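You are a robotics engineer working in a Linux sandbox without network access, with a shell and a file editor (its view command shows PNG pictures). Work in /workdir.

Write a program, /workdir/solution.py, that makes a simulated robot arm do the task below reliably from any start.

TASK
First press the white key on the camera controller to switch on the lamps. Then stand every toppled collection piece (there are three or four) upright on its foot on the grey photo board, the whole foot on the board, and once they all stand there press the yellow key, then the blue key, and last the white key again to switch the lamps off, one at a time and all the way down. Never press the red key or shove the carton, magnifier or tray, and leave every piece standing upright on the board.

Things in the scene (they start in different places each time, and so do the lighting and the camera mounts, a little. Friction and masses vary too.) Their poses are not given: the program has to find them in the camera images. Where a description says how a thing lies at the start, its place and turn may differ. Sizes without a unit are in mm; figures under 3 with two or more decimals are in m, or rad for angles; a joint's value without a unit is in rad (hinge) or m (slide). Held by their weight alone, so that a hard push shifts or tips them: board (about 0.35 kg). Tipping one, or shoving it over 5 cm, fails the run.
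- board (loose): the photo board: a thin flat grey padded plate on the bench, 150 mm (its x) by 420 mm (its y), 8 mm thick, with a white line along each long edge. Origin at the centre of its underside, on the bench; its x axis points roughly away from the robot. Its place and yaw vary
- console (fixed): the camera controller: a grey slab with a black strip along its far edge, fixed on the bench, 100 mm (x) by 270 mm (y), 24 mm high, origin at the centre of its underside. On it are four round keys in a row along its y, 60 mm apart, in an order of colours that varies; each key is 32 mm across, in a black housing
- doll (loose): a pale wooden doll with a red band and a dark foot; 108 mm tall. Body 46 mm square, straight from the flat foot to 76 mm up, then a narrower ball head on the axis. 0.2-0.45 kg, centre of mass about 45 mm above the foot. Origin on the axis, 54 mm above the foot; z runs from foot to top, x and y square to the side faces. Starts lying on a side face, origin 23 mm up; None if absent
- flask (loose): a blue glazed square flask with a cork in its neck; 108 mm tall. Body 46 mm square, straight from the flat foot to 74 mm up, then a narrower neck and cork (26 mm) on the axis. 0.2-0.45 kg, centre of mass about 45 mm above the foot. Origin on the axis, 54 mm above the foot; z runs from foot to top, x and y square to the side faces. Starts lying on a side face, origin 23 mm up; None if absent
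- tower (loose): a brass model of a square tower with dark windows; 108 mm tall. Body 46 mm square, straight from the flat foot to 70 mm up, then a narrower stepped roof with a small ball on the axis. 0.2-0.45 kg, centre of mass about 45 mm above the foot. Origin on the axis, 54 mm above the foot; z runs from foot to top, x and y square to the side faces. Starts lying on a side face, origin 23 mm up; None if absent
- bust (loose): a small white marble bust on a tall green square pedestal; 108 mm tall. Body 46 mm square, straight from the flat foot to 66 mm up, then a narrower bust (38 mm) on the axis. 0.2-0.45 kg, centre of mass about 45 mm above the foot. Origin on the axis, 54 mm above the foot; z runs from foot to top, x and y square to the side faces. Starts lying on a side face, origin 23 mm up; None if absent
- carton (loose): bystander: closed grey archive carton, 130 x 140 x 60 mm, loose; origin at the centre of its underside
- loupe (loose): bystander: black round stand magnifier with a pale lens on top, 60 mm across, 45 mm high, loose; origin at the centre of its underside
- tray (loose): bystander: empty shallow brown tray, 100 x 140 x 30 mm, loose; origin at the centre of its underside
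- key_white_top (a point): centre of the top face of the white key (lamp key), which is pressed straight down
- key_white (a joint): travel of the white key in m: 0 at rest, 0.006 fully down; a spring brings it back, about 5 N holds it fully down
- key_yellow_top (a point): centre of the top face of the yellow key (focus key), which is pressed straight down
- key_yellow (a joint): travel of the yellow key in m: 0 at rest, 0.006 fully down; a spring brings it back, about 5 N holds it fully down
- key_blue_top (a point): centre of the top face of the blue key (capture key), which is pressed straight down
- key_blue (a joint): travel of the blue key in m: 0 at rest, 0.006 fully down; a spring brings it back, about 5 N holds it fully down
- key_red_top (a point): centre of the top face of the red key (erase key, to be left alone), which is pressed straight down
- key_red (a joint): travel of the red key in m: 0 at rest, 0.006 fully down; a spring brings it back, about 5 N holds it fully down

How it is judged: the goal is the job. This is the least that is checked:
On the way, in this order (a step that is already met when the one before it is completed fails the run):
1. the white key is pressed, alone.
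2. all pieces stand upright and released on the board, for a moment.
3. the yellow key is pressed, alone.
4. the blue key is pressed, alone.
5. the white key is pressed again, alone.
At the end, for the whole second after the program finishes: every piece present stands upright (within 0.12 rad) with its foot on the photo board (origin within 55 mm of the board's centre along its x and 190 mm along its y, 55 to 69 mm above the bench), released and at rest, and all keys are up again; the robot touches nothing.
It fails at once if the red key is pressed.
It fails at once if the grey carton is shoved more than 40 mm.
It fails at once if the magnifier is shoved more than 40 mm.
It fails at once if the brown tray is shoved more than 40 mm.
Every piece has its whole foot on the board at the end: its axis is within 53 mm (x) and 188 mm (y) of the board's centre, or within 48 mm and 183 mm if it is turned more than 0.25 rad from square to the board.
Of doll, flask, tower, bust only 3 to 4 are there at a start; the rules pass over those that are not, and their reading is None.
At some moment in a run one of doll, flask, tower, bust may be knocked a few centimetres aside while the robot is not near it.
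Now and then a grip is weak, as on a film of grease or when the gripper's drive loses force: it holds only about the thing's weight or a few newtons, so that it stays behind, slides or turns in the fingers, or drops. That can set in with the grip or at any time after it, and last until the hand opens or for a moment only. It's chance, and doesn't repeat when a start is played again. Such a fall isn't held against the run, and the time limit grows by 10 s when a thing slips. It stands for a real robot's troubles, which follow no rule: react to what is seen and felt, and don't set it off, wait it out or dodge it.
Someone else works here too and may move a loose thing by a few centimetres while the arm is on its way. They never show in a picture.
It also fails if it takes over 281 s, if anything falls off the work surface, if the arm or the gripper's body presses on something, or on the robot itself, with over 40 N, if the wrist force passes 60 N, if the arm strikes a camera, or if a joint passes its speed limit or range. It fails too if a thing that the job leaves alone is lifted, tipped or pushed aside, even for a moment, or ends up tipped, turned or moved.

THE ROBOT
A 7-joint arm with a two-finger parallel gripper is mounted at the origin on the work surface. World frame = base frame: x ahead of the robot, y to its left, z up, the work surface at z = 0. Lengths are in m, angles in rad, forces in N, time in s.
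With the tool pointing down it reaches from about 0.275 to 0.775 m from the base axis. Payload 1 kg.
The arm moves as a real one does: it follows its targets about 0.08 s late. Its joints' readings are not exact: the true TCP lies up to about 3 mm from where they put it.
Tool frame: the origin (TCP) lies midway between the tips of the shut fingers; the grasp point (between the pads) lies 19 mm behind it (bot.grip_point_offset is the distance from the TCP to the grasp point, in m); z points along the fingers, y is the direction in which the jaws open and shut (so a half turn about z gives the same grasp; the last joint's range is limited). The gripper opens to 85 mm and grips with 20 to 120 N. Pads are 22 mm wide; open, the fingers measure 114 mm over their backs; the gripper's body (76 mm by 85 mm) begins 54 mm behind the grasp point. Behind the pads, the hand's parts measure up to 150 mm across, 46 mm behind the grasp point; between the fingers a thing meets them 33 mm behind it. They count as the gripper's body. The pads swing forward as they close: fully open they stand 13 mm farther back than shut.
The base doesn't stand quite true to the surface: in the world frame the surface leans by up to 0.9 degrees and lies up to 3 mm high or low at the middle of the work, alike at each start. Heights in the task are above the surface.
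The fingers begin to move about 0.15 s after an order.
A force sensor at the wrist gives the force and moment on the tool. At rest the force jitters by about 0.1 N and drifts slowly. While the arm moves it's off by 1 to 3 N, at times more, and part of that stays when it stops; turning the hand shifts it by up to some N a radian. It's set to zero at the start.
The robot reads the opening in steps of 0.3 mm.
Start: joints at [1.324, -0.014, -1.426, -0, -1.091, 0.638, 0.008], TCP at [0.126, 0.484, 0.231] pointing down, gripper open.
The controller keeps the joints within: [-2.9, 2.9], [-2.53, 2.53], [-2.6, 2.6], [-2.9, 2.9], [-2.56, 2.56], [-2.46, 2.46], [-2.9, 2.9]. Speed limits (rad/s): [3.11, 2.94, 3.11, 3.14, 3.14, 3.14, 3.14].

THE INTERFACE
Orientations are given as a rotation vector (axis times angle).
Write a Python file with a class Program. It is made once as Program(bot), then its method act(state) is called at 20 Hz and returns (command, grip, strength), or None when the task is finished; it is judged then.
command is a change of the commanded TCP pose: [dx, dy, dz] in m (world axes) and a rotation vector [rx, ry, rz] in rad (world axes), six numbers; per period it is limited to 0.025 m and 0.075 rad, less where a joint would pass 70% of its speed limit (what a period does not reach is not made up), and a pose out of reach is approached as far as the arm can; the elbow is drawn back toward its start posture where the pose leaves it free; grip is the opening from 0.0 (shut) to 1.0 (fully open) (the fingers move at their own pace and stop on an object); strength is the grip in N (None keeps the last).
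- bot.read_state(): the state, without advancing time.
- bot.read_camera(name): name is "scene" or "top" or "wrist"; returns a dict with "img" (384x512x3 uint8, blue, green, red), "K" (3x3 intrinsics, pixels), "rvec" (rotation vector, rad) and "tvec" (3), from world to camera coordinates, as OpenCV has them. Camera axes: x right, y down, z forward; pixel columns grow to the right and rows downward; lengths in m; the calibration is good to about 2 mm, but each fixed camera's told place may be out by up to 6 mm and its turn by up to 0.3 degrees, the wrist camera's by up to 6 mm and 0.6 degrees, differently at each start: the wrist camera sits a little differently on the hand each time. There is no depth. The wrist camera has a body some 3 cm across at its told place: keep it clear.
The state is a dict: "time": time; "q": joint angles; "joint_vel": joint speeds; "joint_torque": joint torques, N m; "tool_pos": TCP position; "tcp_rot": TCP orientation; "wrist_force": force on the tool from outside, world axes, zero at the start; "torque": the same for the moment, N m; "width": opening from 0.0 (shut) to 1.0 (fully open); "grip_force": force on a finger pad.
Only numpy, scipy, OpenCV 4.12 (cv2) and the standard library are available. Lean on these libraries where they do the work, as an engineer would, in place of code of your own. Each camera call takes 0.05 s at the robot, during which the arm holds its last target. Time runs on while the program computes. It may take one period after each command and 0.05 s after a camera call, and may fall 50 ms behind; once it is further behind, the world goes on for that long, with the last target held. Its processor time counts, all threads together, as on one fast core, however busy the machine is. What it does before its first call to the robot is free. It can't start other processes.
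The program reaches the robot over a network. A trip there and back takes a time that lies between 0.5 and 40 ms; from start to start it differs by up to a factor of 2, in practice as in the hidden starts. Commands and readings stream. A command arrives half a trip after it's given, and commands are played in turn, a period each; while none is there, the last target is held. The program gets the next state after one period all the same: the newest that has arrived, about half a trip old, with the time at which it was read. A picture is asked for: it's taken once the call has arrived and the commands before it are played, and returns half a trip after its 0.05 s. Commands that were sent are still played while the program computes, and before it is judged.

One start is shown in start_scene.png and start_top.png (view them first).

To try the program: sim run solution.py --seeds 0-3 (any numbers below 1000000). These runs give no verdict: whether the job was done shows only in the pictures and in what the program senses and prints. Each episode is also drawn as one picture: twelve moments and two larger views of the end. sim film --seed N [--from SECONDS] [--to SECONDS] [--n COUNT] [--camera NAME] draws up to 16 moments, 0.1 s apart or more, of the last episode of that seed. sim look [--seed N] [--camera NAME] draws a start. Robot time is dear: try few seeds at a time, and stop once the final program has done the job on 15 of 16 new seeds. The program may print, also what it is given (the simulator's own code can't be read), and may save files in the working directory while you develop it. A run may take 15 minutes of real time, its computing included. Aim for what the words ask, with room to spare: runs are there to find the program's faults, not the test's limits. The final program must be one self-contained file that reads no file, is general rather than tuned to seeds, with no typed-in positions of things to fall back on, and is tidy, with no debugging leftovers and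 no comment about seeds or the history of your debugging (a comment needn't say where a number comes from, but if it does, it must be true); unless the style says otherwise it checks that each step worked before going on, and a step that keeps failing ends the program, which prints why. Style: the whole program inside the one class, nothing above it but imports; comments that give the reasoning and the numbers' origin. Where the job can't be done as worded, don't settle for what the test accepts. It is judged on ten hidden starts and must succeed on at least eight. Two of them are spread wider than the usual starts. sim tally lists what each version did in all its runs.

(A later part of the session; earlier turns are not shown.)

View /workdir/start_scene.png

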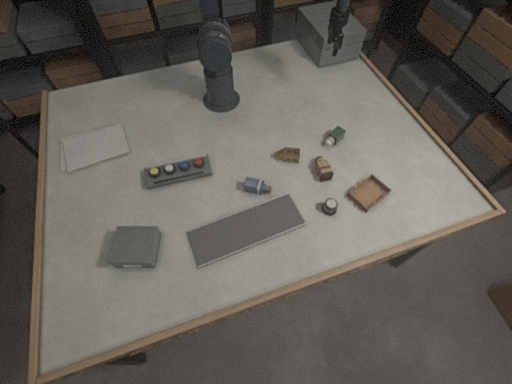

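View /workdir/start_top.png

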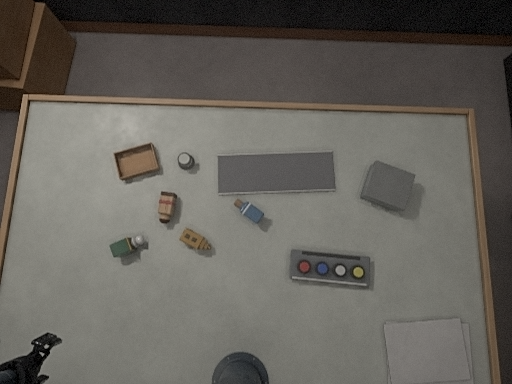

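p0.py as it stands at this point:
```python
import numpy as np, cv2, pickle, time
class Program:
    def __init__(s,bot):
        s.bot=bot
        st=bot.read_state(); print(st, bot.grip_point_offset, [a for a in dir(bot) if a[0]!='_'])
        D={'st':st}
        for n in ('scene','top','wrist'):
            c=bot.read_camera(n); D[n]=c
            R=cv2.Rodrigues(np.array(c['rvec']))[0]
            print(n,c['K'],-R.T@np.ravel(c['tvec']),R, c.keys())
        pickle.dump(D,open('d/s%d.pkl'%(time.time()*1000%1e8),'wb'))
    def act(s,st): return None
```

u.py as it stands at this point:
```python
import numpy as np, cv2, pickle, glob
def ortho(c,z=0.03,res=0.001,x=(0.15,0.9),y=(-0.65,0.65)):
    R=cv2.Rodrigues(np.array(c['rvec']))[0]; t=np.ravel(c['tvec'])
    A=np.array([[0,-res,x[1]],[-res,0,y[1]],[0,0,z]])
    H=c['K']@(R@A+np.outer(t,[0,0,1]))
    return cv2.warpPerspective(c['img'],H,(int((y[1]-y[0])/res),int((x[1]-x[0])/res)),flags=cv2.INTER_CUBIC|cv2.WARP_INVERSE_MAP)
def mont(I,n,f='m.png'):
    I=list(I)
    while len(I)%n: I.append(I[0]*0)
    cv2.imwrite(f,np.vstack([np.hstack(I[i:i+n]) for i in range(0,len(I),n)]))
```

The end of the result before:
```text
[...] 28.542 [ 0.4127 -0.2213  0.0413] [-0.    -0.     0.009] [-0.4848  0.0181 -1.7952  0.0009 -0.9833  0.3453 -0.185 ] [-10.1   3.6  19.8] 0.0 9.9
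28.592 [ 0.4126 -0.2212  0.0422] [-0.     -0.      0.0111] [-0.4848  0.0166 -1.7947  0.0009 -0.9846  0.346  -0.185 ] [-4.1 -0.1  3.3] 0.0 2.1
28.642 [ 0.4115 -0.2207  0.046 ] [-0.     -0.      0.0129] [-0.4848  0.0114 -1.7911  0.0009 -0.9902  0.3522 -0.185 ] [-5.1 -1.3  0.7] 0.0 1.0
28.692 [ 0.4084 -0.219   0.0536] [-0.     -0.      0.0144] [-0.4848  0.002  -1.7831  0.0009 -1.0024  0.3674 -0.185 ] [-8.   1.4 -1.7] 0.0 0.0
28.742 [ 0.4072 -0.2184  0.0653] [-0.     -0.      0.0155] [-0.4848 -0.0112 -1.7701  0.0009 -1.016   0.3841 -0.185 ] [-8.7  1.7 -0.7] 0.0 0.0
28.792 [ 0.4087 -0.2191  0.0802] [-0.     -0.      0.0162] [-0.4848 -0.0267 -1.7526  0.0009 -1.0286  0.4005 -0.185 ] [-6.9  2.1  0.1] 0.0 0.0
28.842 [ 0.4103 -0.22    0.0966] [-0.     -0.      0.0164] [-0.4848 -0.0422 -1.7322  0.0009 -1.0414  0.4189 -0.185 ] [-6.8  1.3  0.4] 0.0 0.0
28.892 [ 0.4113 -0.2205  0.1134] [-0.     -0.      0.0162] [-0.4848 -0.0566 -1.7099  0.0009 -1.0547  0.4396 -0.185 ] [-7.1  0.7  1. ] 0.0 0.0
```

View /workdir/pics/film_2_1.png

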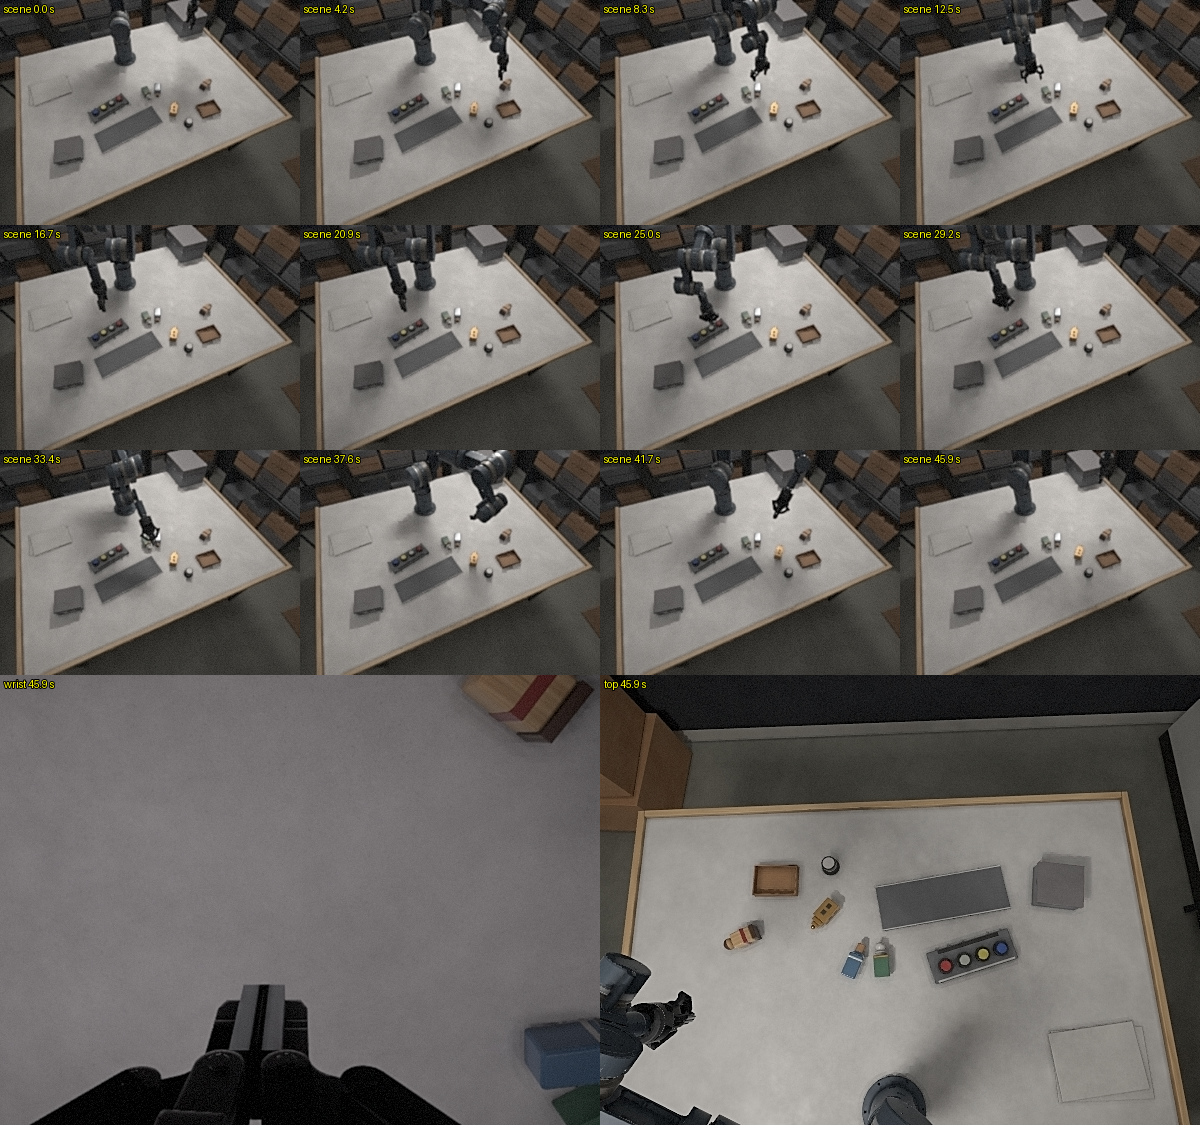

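```bash
cd /workdir; cat > p0.py <<'E'
import numpy as np, cv2, pickle
class Program:
    def __init__(s,bot):
        D={'st':bot.read_state()}
        for n in ('scene','top','wrist'): D[n]=bot.read_camera(n)
        f='d/s%d.pkl'%(D['top']['K'][0,0]*1e3); print(f)
        pickle.dump(D,open(f,'wb'))
    def act(s,st): return None
E
sim run p0.py --seeds 2-11 | grep -E "pkl|ran"
cat > k2.py <<'E'
from u import *
from scipy.spatial.transform import Rotation as Ro
np.set_printoptions(suppress=True,precision=3,linewidth=150)
L,I=pickle.load(open('d/explore.pkl','rb'))
ax=np.array([(0,0,1),(0,1,0),(0,-1,0),(0,0,1),(0,-1,0),(0,1,0),(0,0,1.)])
off=np.array([(0,0,0),(0,0,.289),(0,0,.292),(0,.0078,0),(0,0,.4312),(0,0,.1314),(0,-.0116,.3124)])
def fk(q):
    R=np.eye(3);p=np.zeros(3);P=[];A=[]
    for i in range(7):
        p=p+R@off[i];P.append(p);A.append(R@ax[i]);R=R@cv2.Rodrigues(ax[i]*q[i])[0]
    return np.vstack([np.cross(A,p-np.array(P)).T,np.array(A).T])
q0=L[0][0]['q']
for t,st,c in I:
    n=np.linalg.svd(fk(st['q']))[2][-1]; print(t,n,round(n@(st['q']-q0),3))
print(np.array([abs(np.linalg.svd(fk(l[0]['q']))[2][-1]@(l[0]['q']-q0)) for l in L[::10]]))
a=[cv2.resize(I[i][2]['wrist']['img'][60:330,110:380],None,fx=3,fy=3) for i in (2,4,6,8)]
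mont(a,2)
E
python3 k2.py;  python3 -c "
from u import *
mont([cv2.resize(pickle.load(open(f,'rb'))['scene']['img'][90:300,70:450],None,fx=1.7,fy=1.7) for f in sorted(glob.glob('d/s*'))],3,'z.png')"
```

View /workdir/m.png

View /workdir/z.png

```text
seed 2: ran (1.51 s)
    d/s333483.pkl
seed 3: ran (1.51 s)
    d/s333483.pkl
seed 4: ran (1.52 s)
    d/s333483.pkl
seed 5: ran (1.55 s)
    d/s333483.pkl
seed 6: ran (1.53 s)
    d/s333483.pkl
seed 7: ran (1.53 s)
    d/s333483.pkl
seed 8: ran (1.52 s)
    d/s333483.pkl
seed 9: ran (1.51 s)
    d/s333483.pkl
seed 10: ran (1.53 s)
    d/s333483.pkl
seed 11: ran (1.52 s)
    d/s333483.pkl
start [-0.     0.237  0.343  0.    -0.693 -0.588  0.   ] 0.0
doll [ 0.    -0.205 -0.399 -0.     0.722  0.527 -0.   ] -0.006
doll [ 0.     0.186  0.318  0.    -0.72  -0.588 -0.   ] -0.007
tower [-0.    -0.206 -0.369 -0.     0.717  0.554  0.   ] -0.001
tower [ 0.     0.206  0.308  0.    -0.706 -0.603  0.   ] 0.013
flask [-0.    -0.257 -0.306 -0.     0.673  0.623 -0.   ] -0.013
flask [ 0.     0.345  0.283 -0.    -0.601 -0.663  0.   ] -0.001
bust [ 0.     0.263  0.303  0.    -0.667 -0.628  0.   ] 0.009
bust [ 0.001  0.362  0.281 -0.    -0.586 -0.668  0.001] -0.016
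key [ 0.    -0.246 -0.334 -0.     0.686  0.598 -0.   ] -0.01
key [ 0.    -0.245 -0.334 -0.     0.686  0.598 -0.   ] -0.003
key [ 0.    -0.245 -0.334 -0.     0.687  0.597 -0.   ] 0.0
key [ 0.     0.243  0.313  0.    -0.683 -0.613  0.   ] 0.003
shut [-0.     0.24   0.308 -0.    -0.684 -0.616 -0.   ] 0.004
lit [ 0.    -0.245 -0.334 -0.     0.687  0.598 -0.   ] 0.004
tilt [ 0.004  0.251  0.29  -0.003 -0.672 -0.633  0.004] 0.012
tilt [ 0.127  0.238  0.215 -0.383 -0.526 -0.527  0.423] -0.034
tilt [ 0.053 -0.257 -0.29   0.004  0.68   0.621  0.02 ] -0.067
tilt [ 0.017 -0.253 -0.432 -0.018  0.695  0.515 -0.025] -0.079
tilt [ 0.044  0.244  0.325 -0.001 -0.689 -0.598 -0.011] -0.045
tilt [ 0.041  0.243  0.326 -0.001 -0.69  -0.598 -0.008] -0.021
tilt [-0.     0.236  0.382  0.    -0.701 -0.554  0.   ] 0.01
[0.    0.002 0.001 0.    0.008 0.005 0.015 0.005 0.005 0.004 0.003 0.009 0.012 0.015 0.014 0.014 0.012 0.006 0.013 0.008 0.016 0.008 0.022 0.013
 0.008 0.006 0.005 0.004 0.003 0.003 0.002 0.002 0.002 0.001 0.001 0.001 0.    0.    0.    0.001 0.    0.002 0.002 0.003 0.005 0.004 0.004 0.002
 0.003 0.003 0.002 0.002 0.003 0.004 0.004 0.018 0.026 0.012 0.009 0.034 0.195 0.106 0.07  0.066 0.06  0.05  0.092 0.072 0.007 0.048 0.048 0.041
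 0.033 0.028 0.023 0.019 0.021 0.005 0.012 0.011]
```

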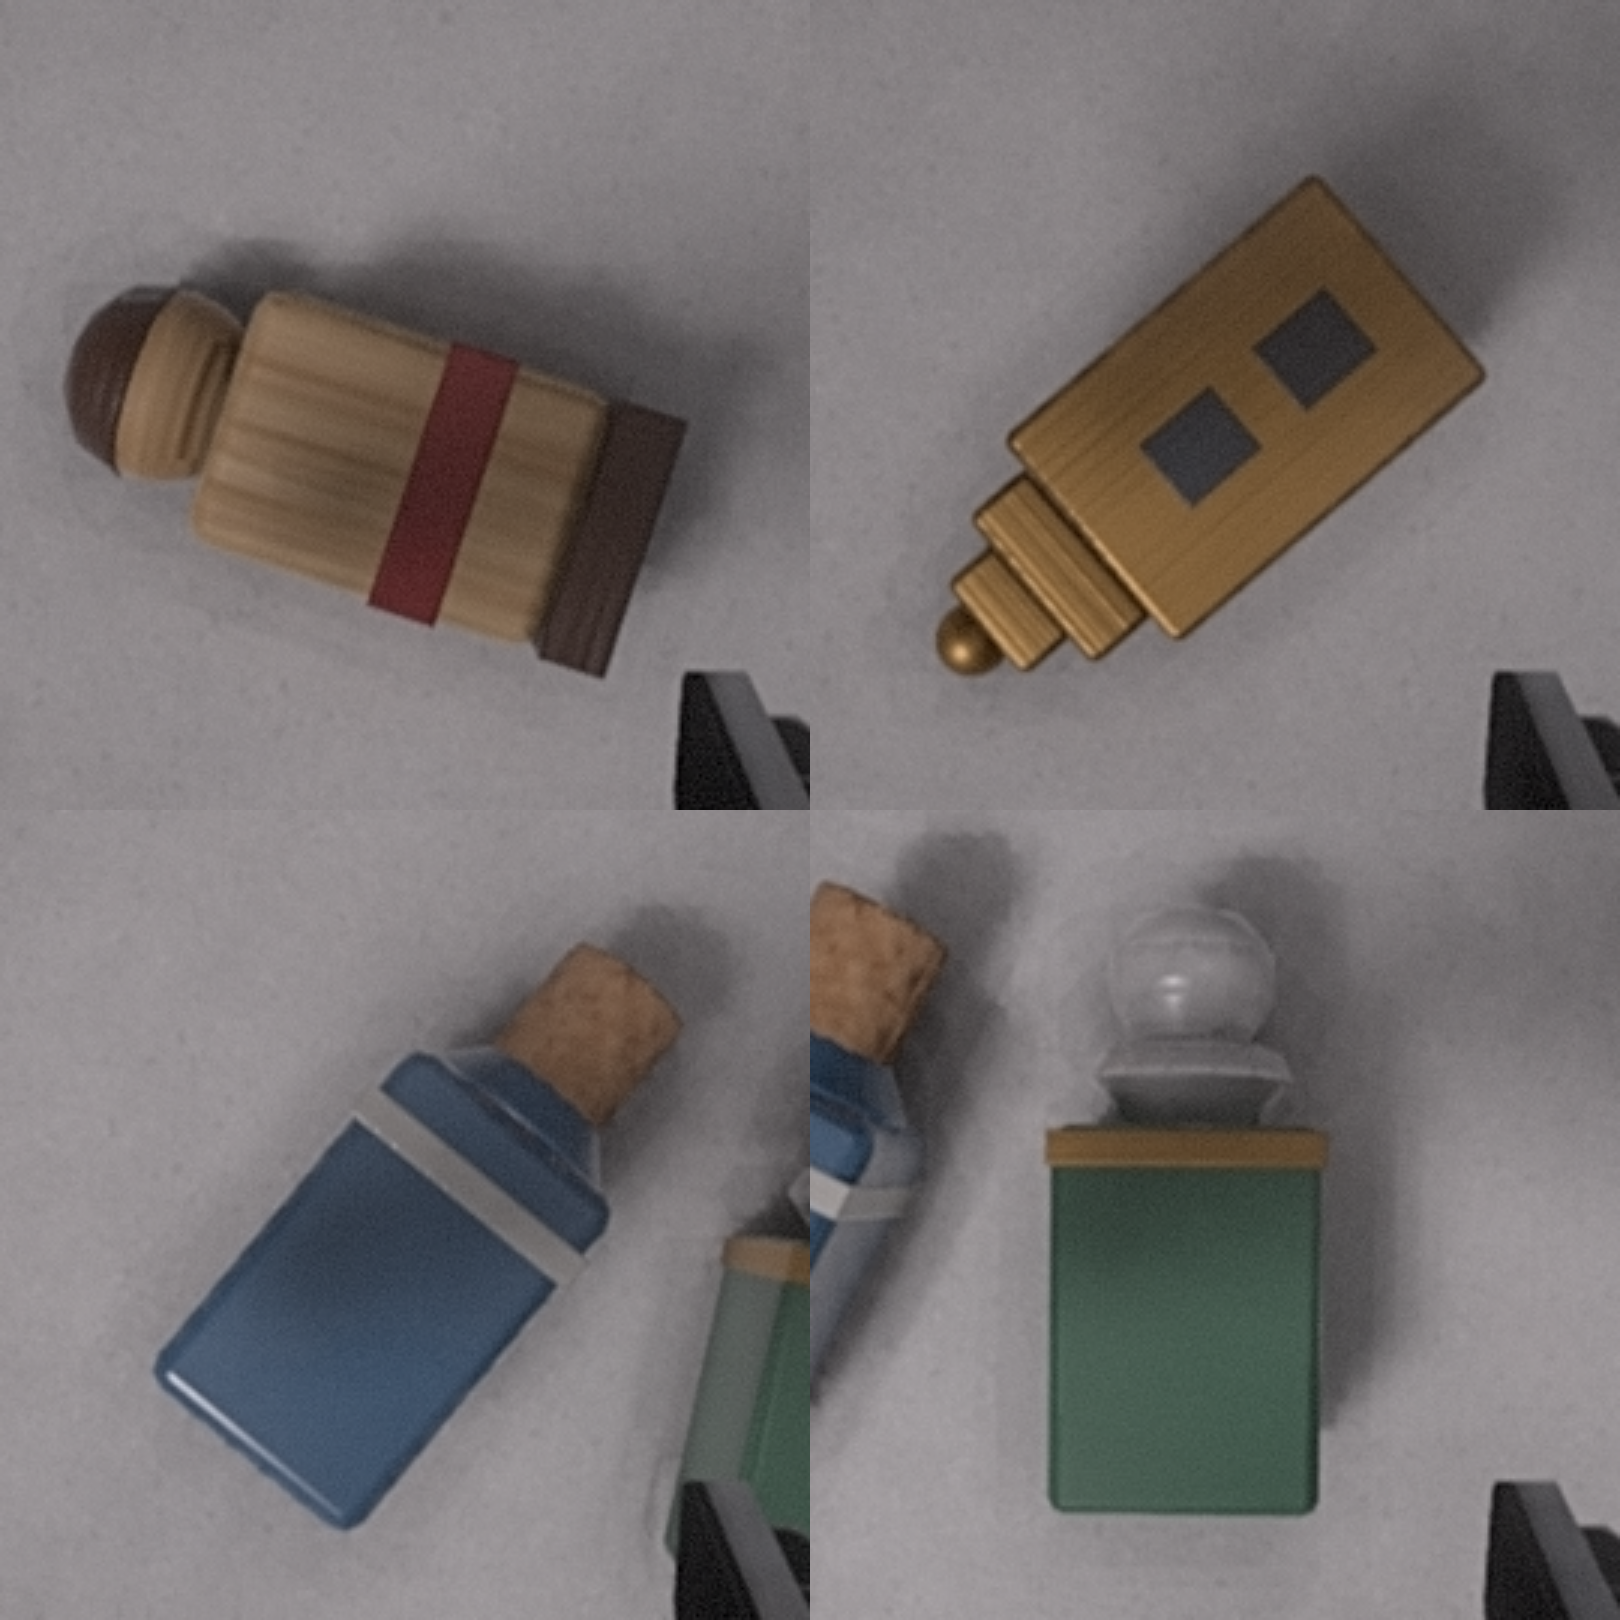

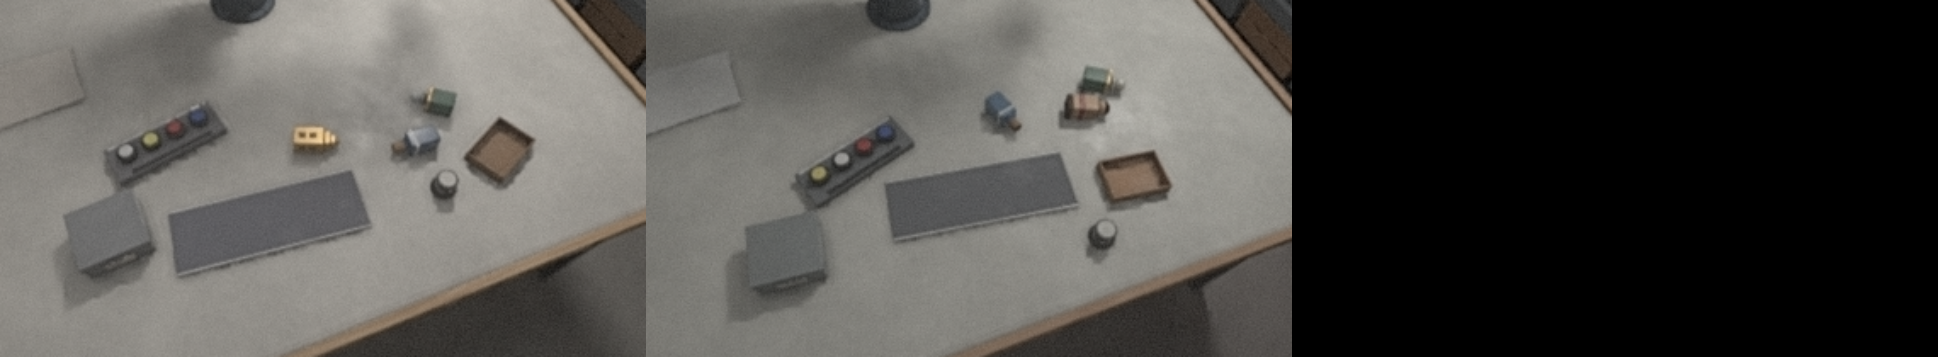

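```bash
cd /workdir; sed -i "s/D\['top'\]\['K'\]\[0,0\]\*1e3/D['top']['img'].sum()/" p0.py; sim run p0.py --seeds 2,4,6,7,8,9,11,12 | grep -E "pkl|ran|rror"
python3 -c "
from u import *
D=[pickle.load(open(f,'rb')) for f in sorted(glob.glob('d/s*'))]
print([d['wrist']['K'][0] for d in D])
mont([d['wrist']['img'] for d in D],4)
mont([ortho(d[n],res=.0016,x=(.25,.9),y=(-.1,.65)) for d in D for n in ('top','scene')],4,'z.png')"
```

View /workdir/z.png

View /workdir/m.png

```text
seed 2: ran (1.51 s)
    d/s59358697.pkl
seed 4: ran (1.52 s)
    d/s60234272.pkl
seed 6: ran (1.53 s)
    d/s59717365.pkl
seed 7: ran (1.53 s)
    d/s57380800.pkl
seed 8: ran (1.52 s)
    d/s57012070.pkl
seed 9: ran (1.51 s)
    d/s59704261.pkl
seed 11: ran (1.52 s)
    d/s62909700.pkl
seed 12: ran (1.52 s)
    d/s58902178.pkl
[array([422.0091227 ,   0.        , 246.41845343]), array([422.0091227 ,   0.        , 246.41845343]), array([422.0091227 ,   0.        , 246.41845343]), array([422.0091227 ,   0.        , 246.41845343]), array([422.0091227 ,   0.        , 246.41845343]), array([422.0091227 ,   0.        , 246.41845343]), array([422.0091227 ,   0.        , 246.41845343]), array([422.0091227 ,   0.        , 246.41845343]), array([422.0091227 ,   0.        , 246.41845343]), array([422.0091227 ,   0.        , 246.41845343])]
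```

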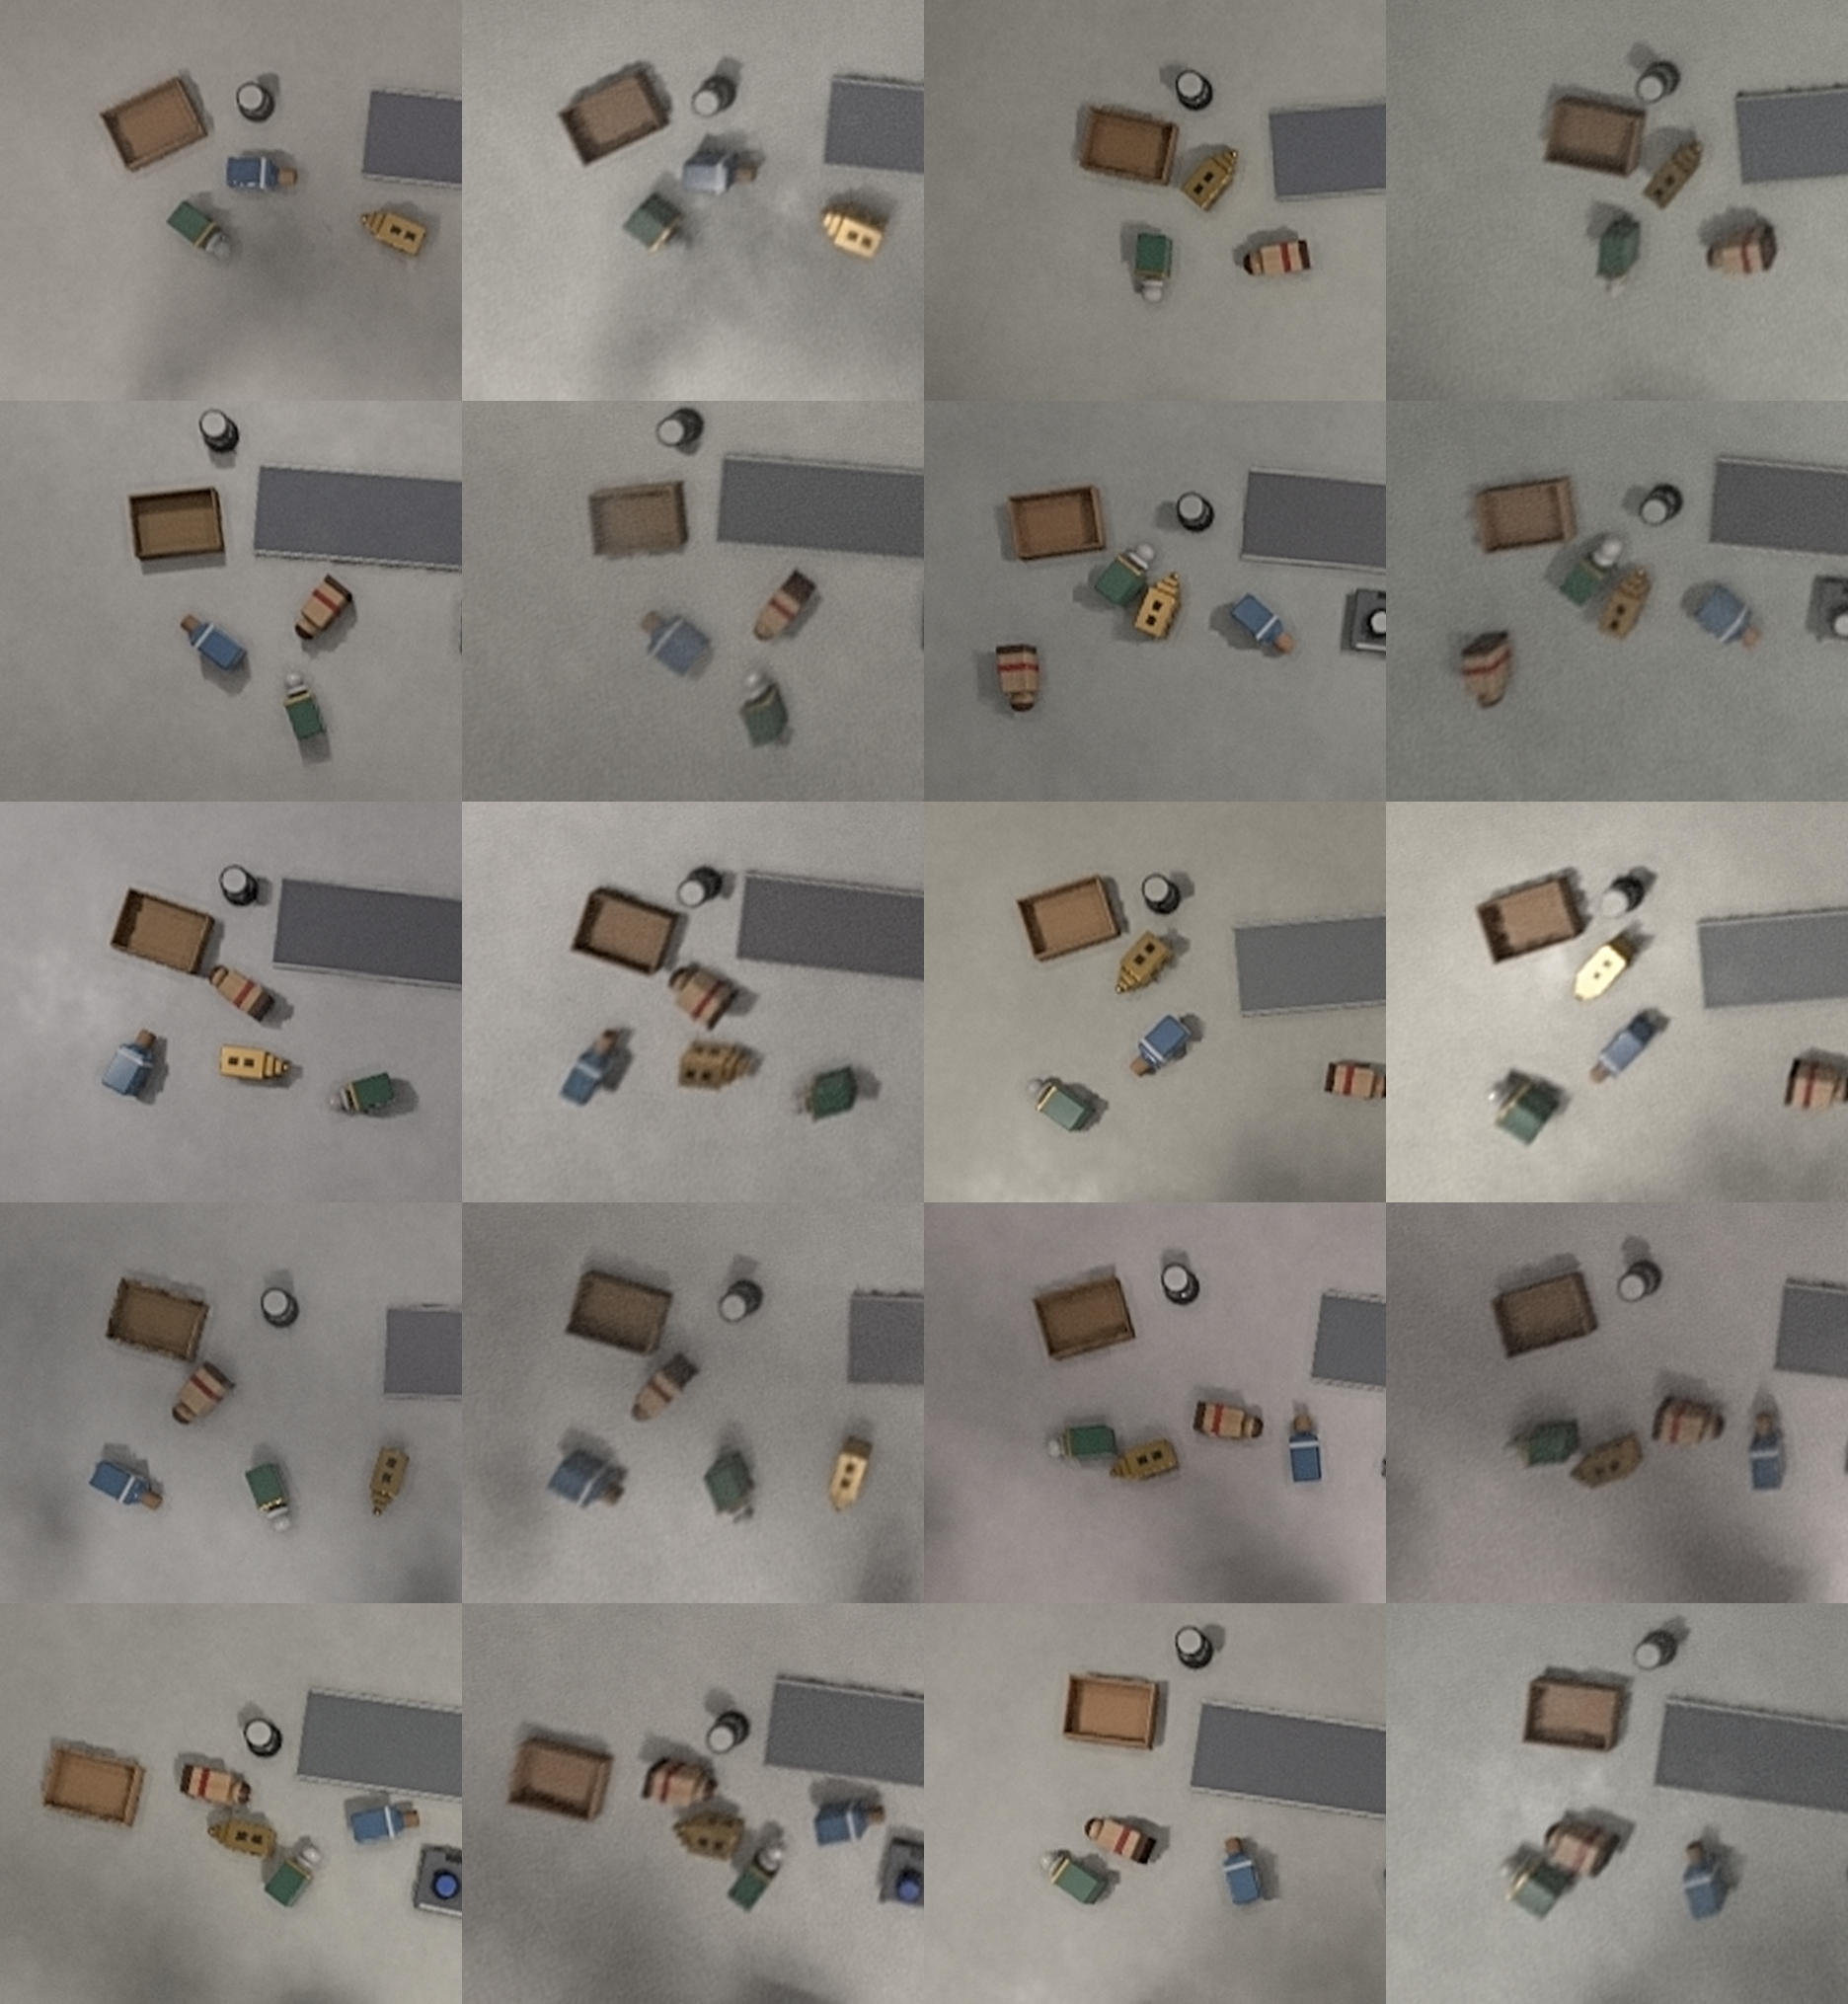

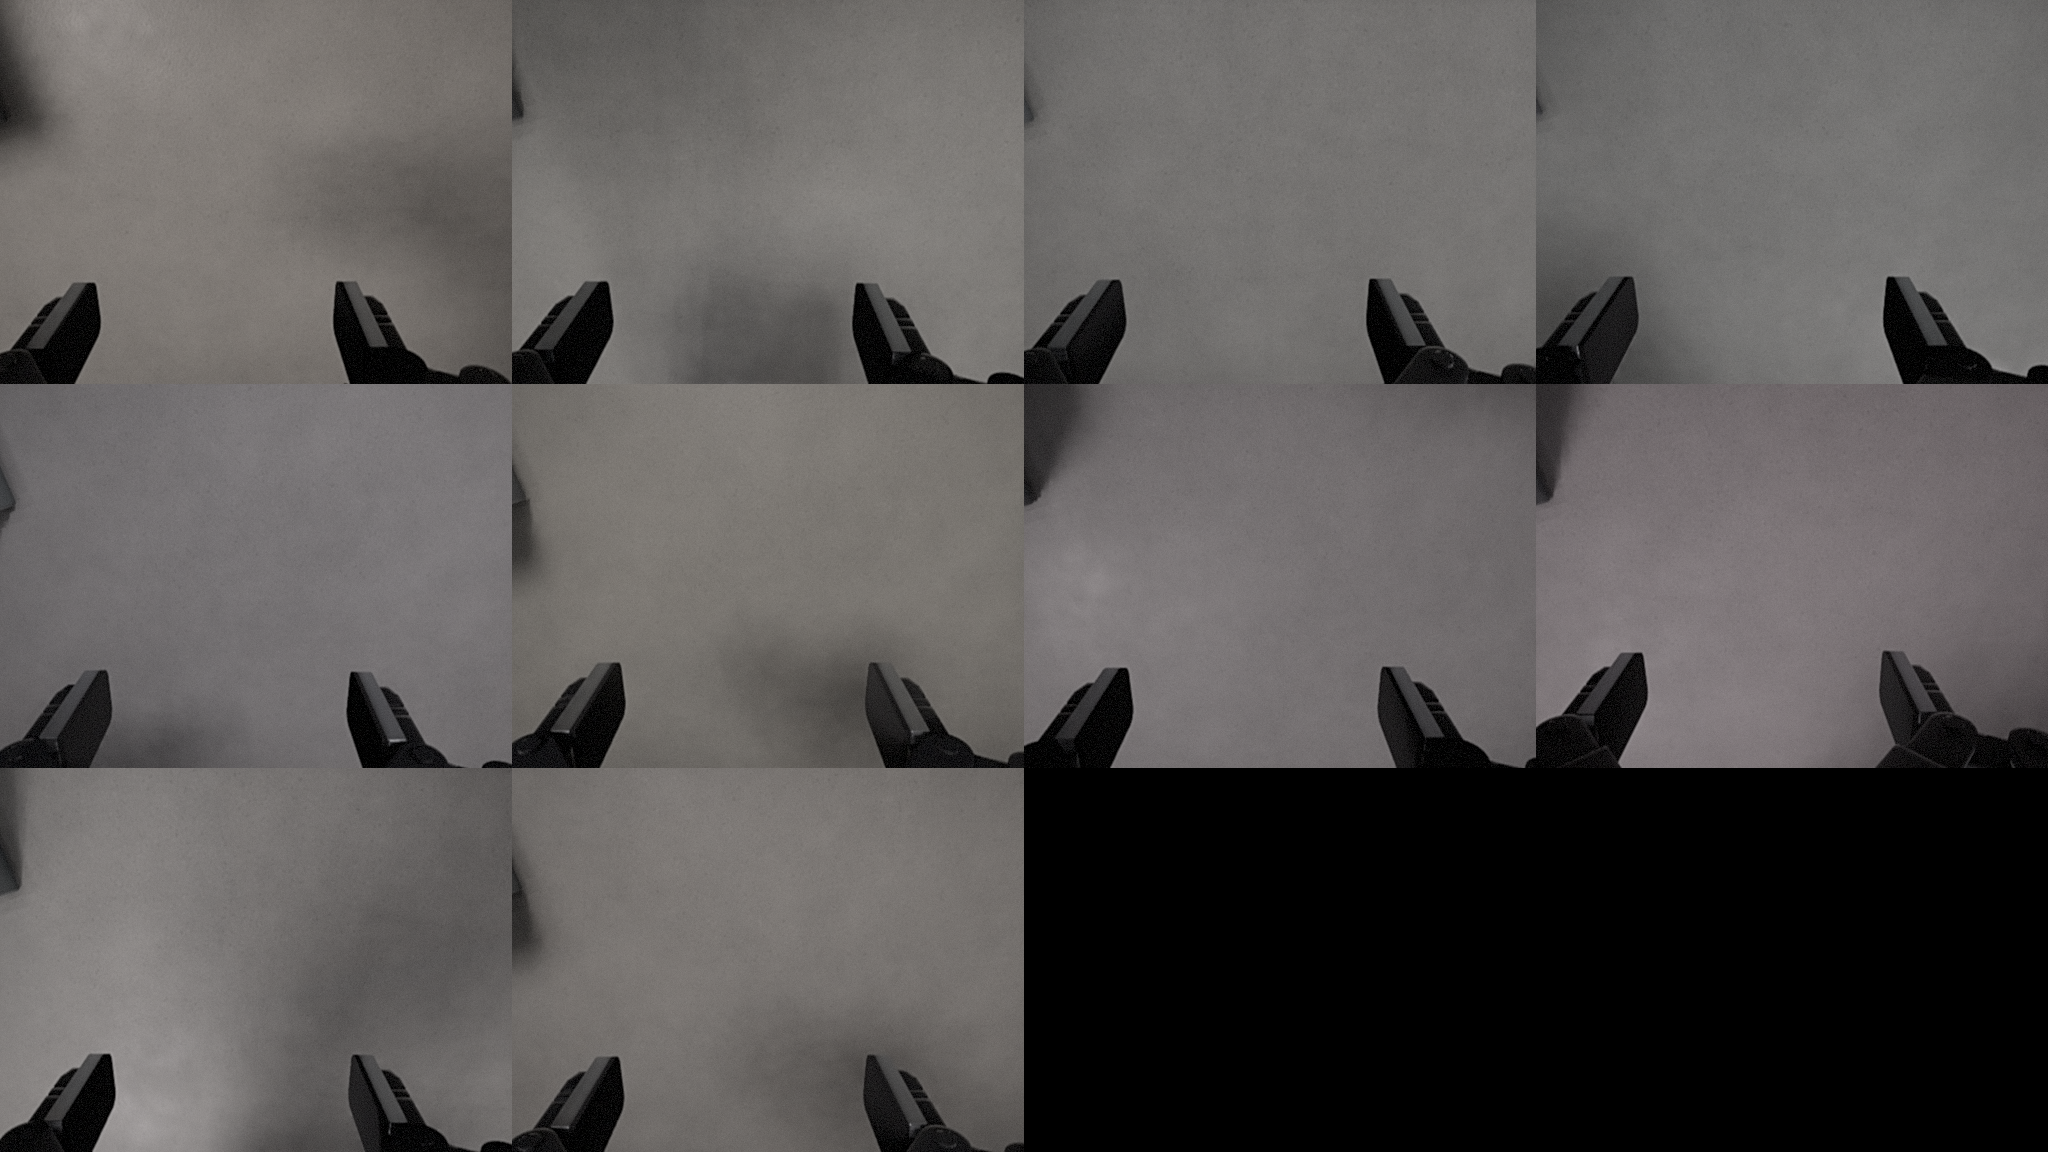

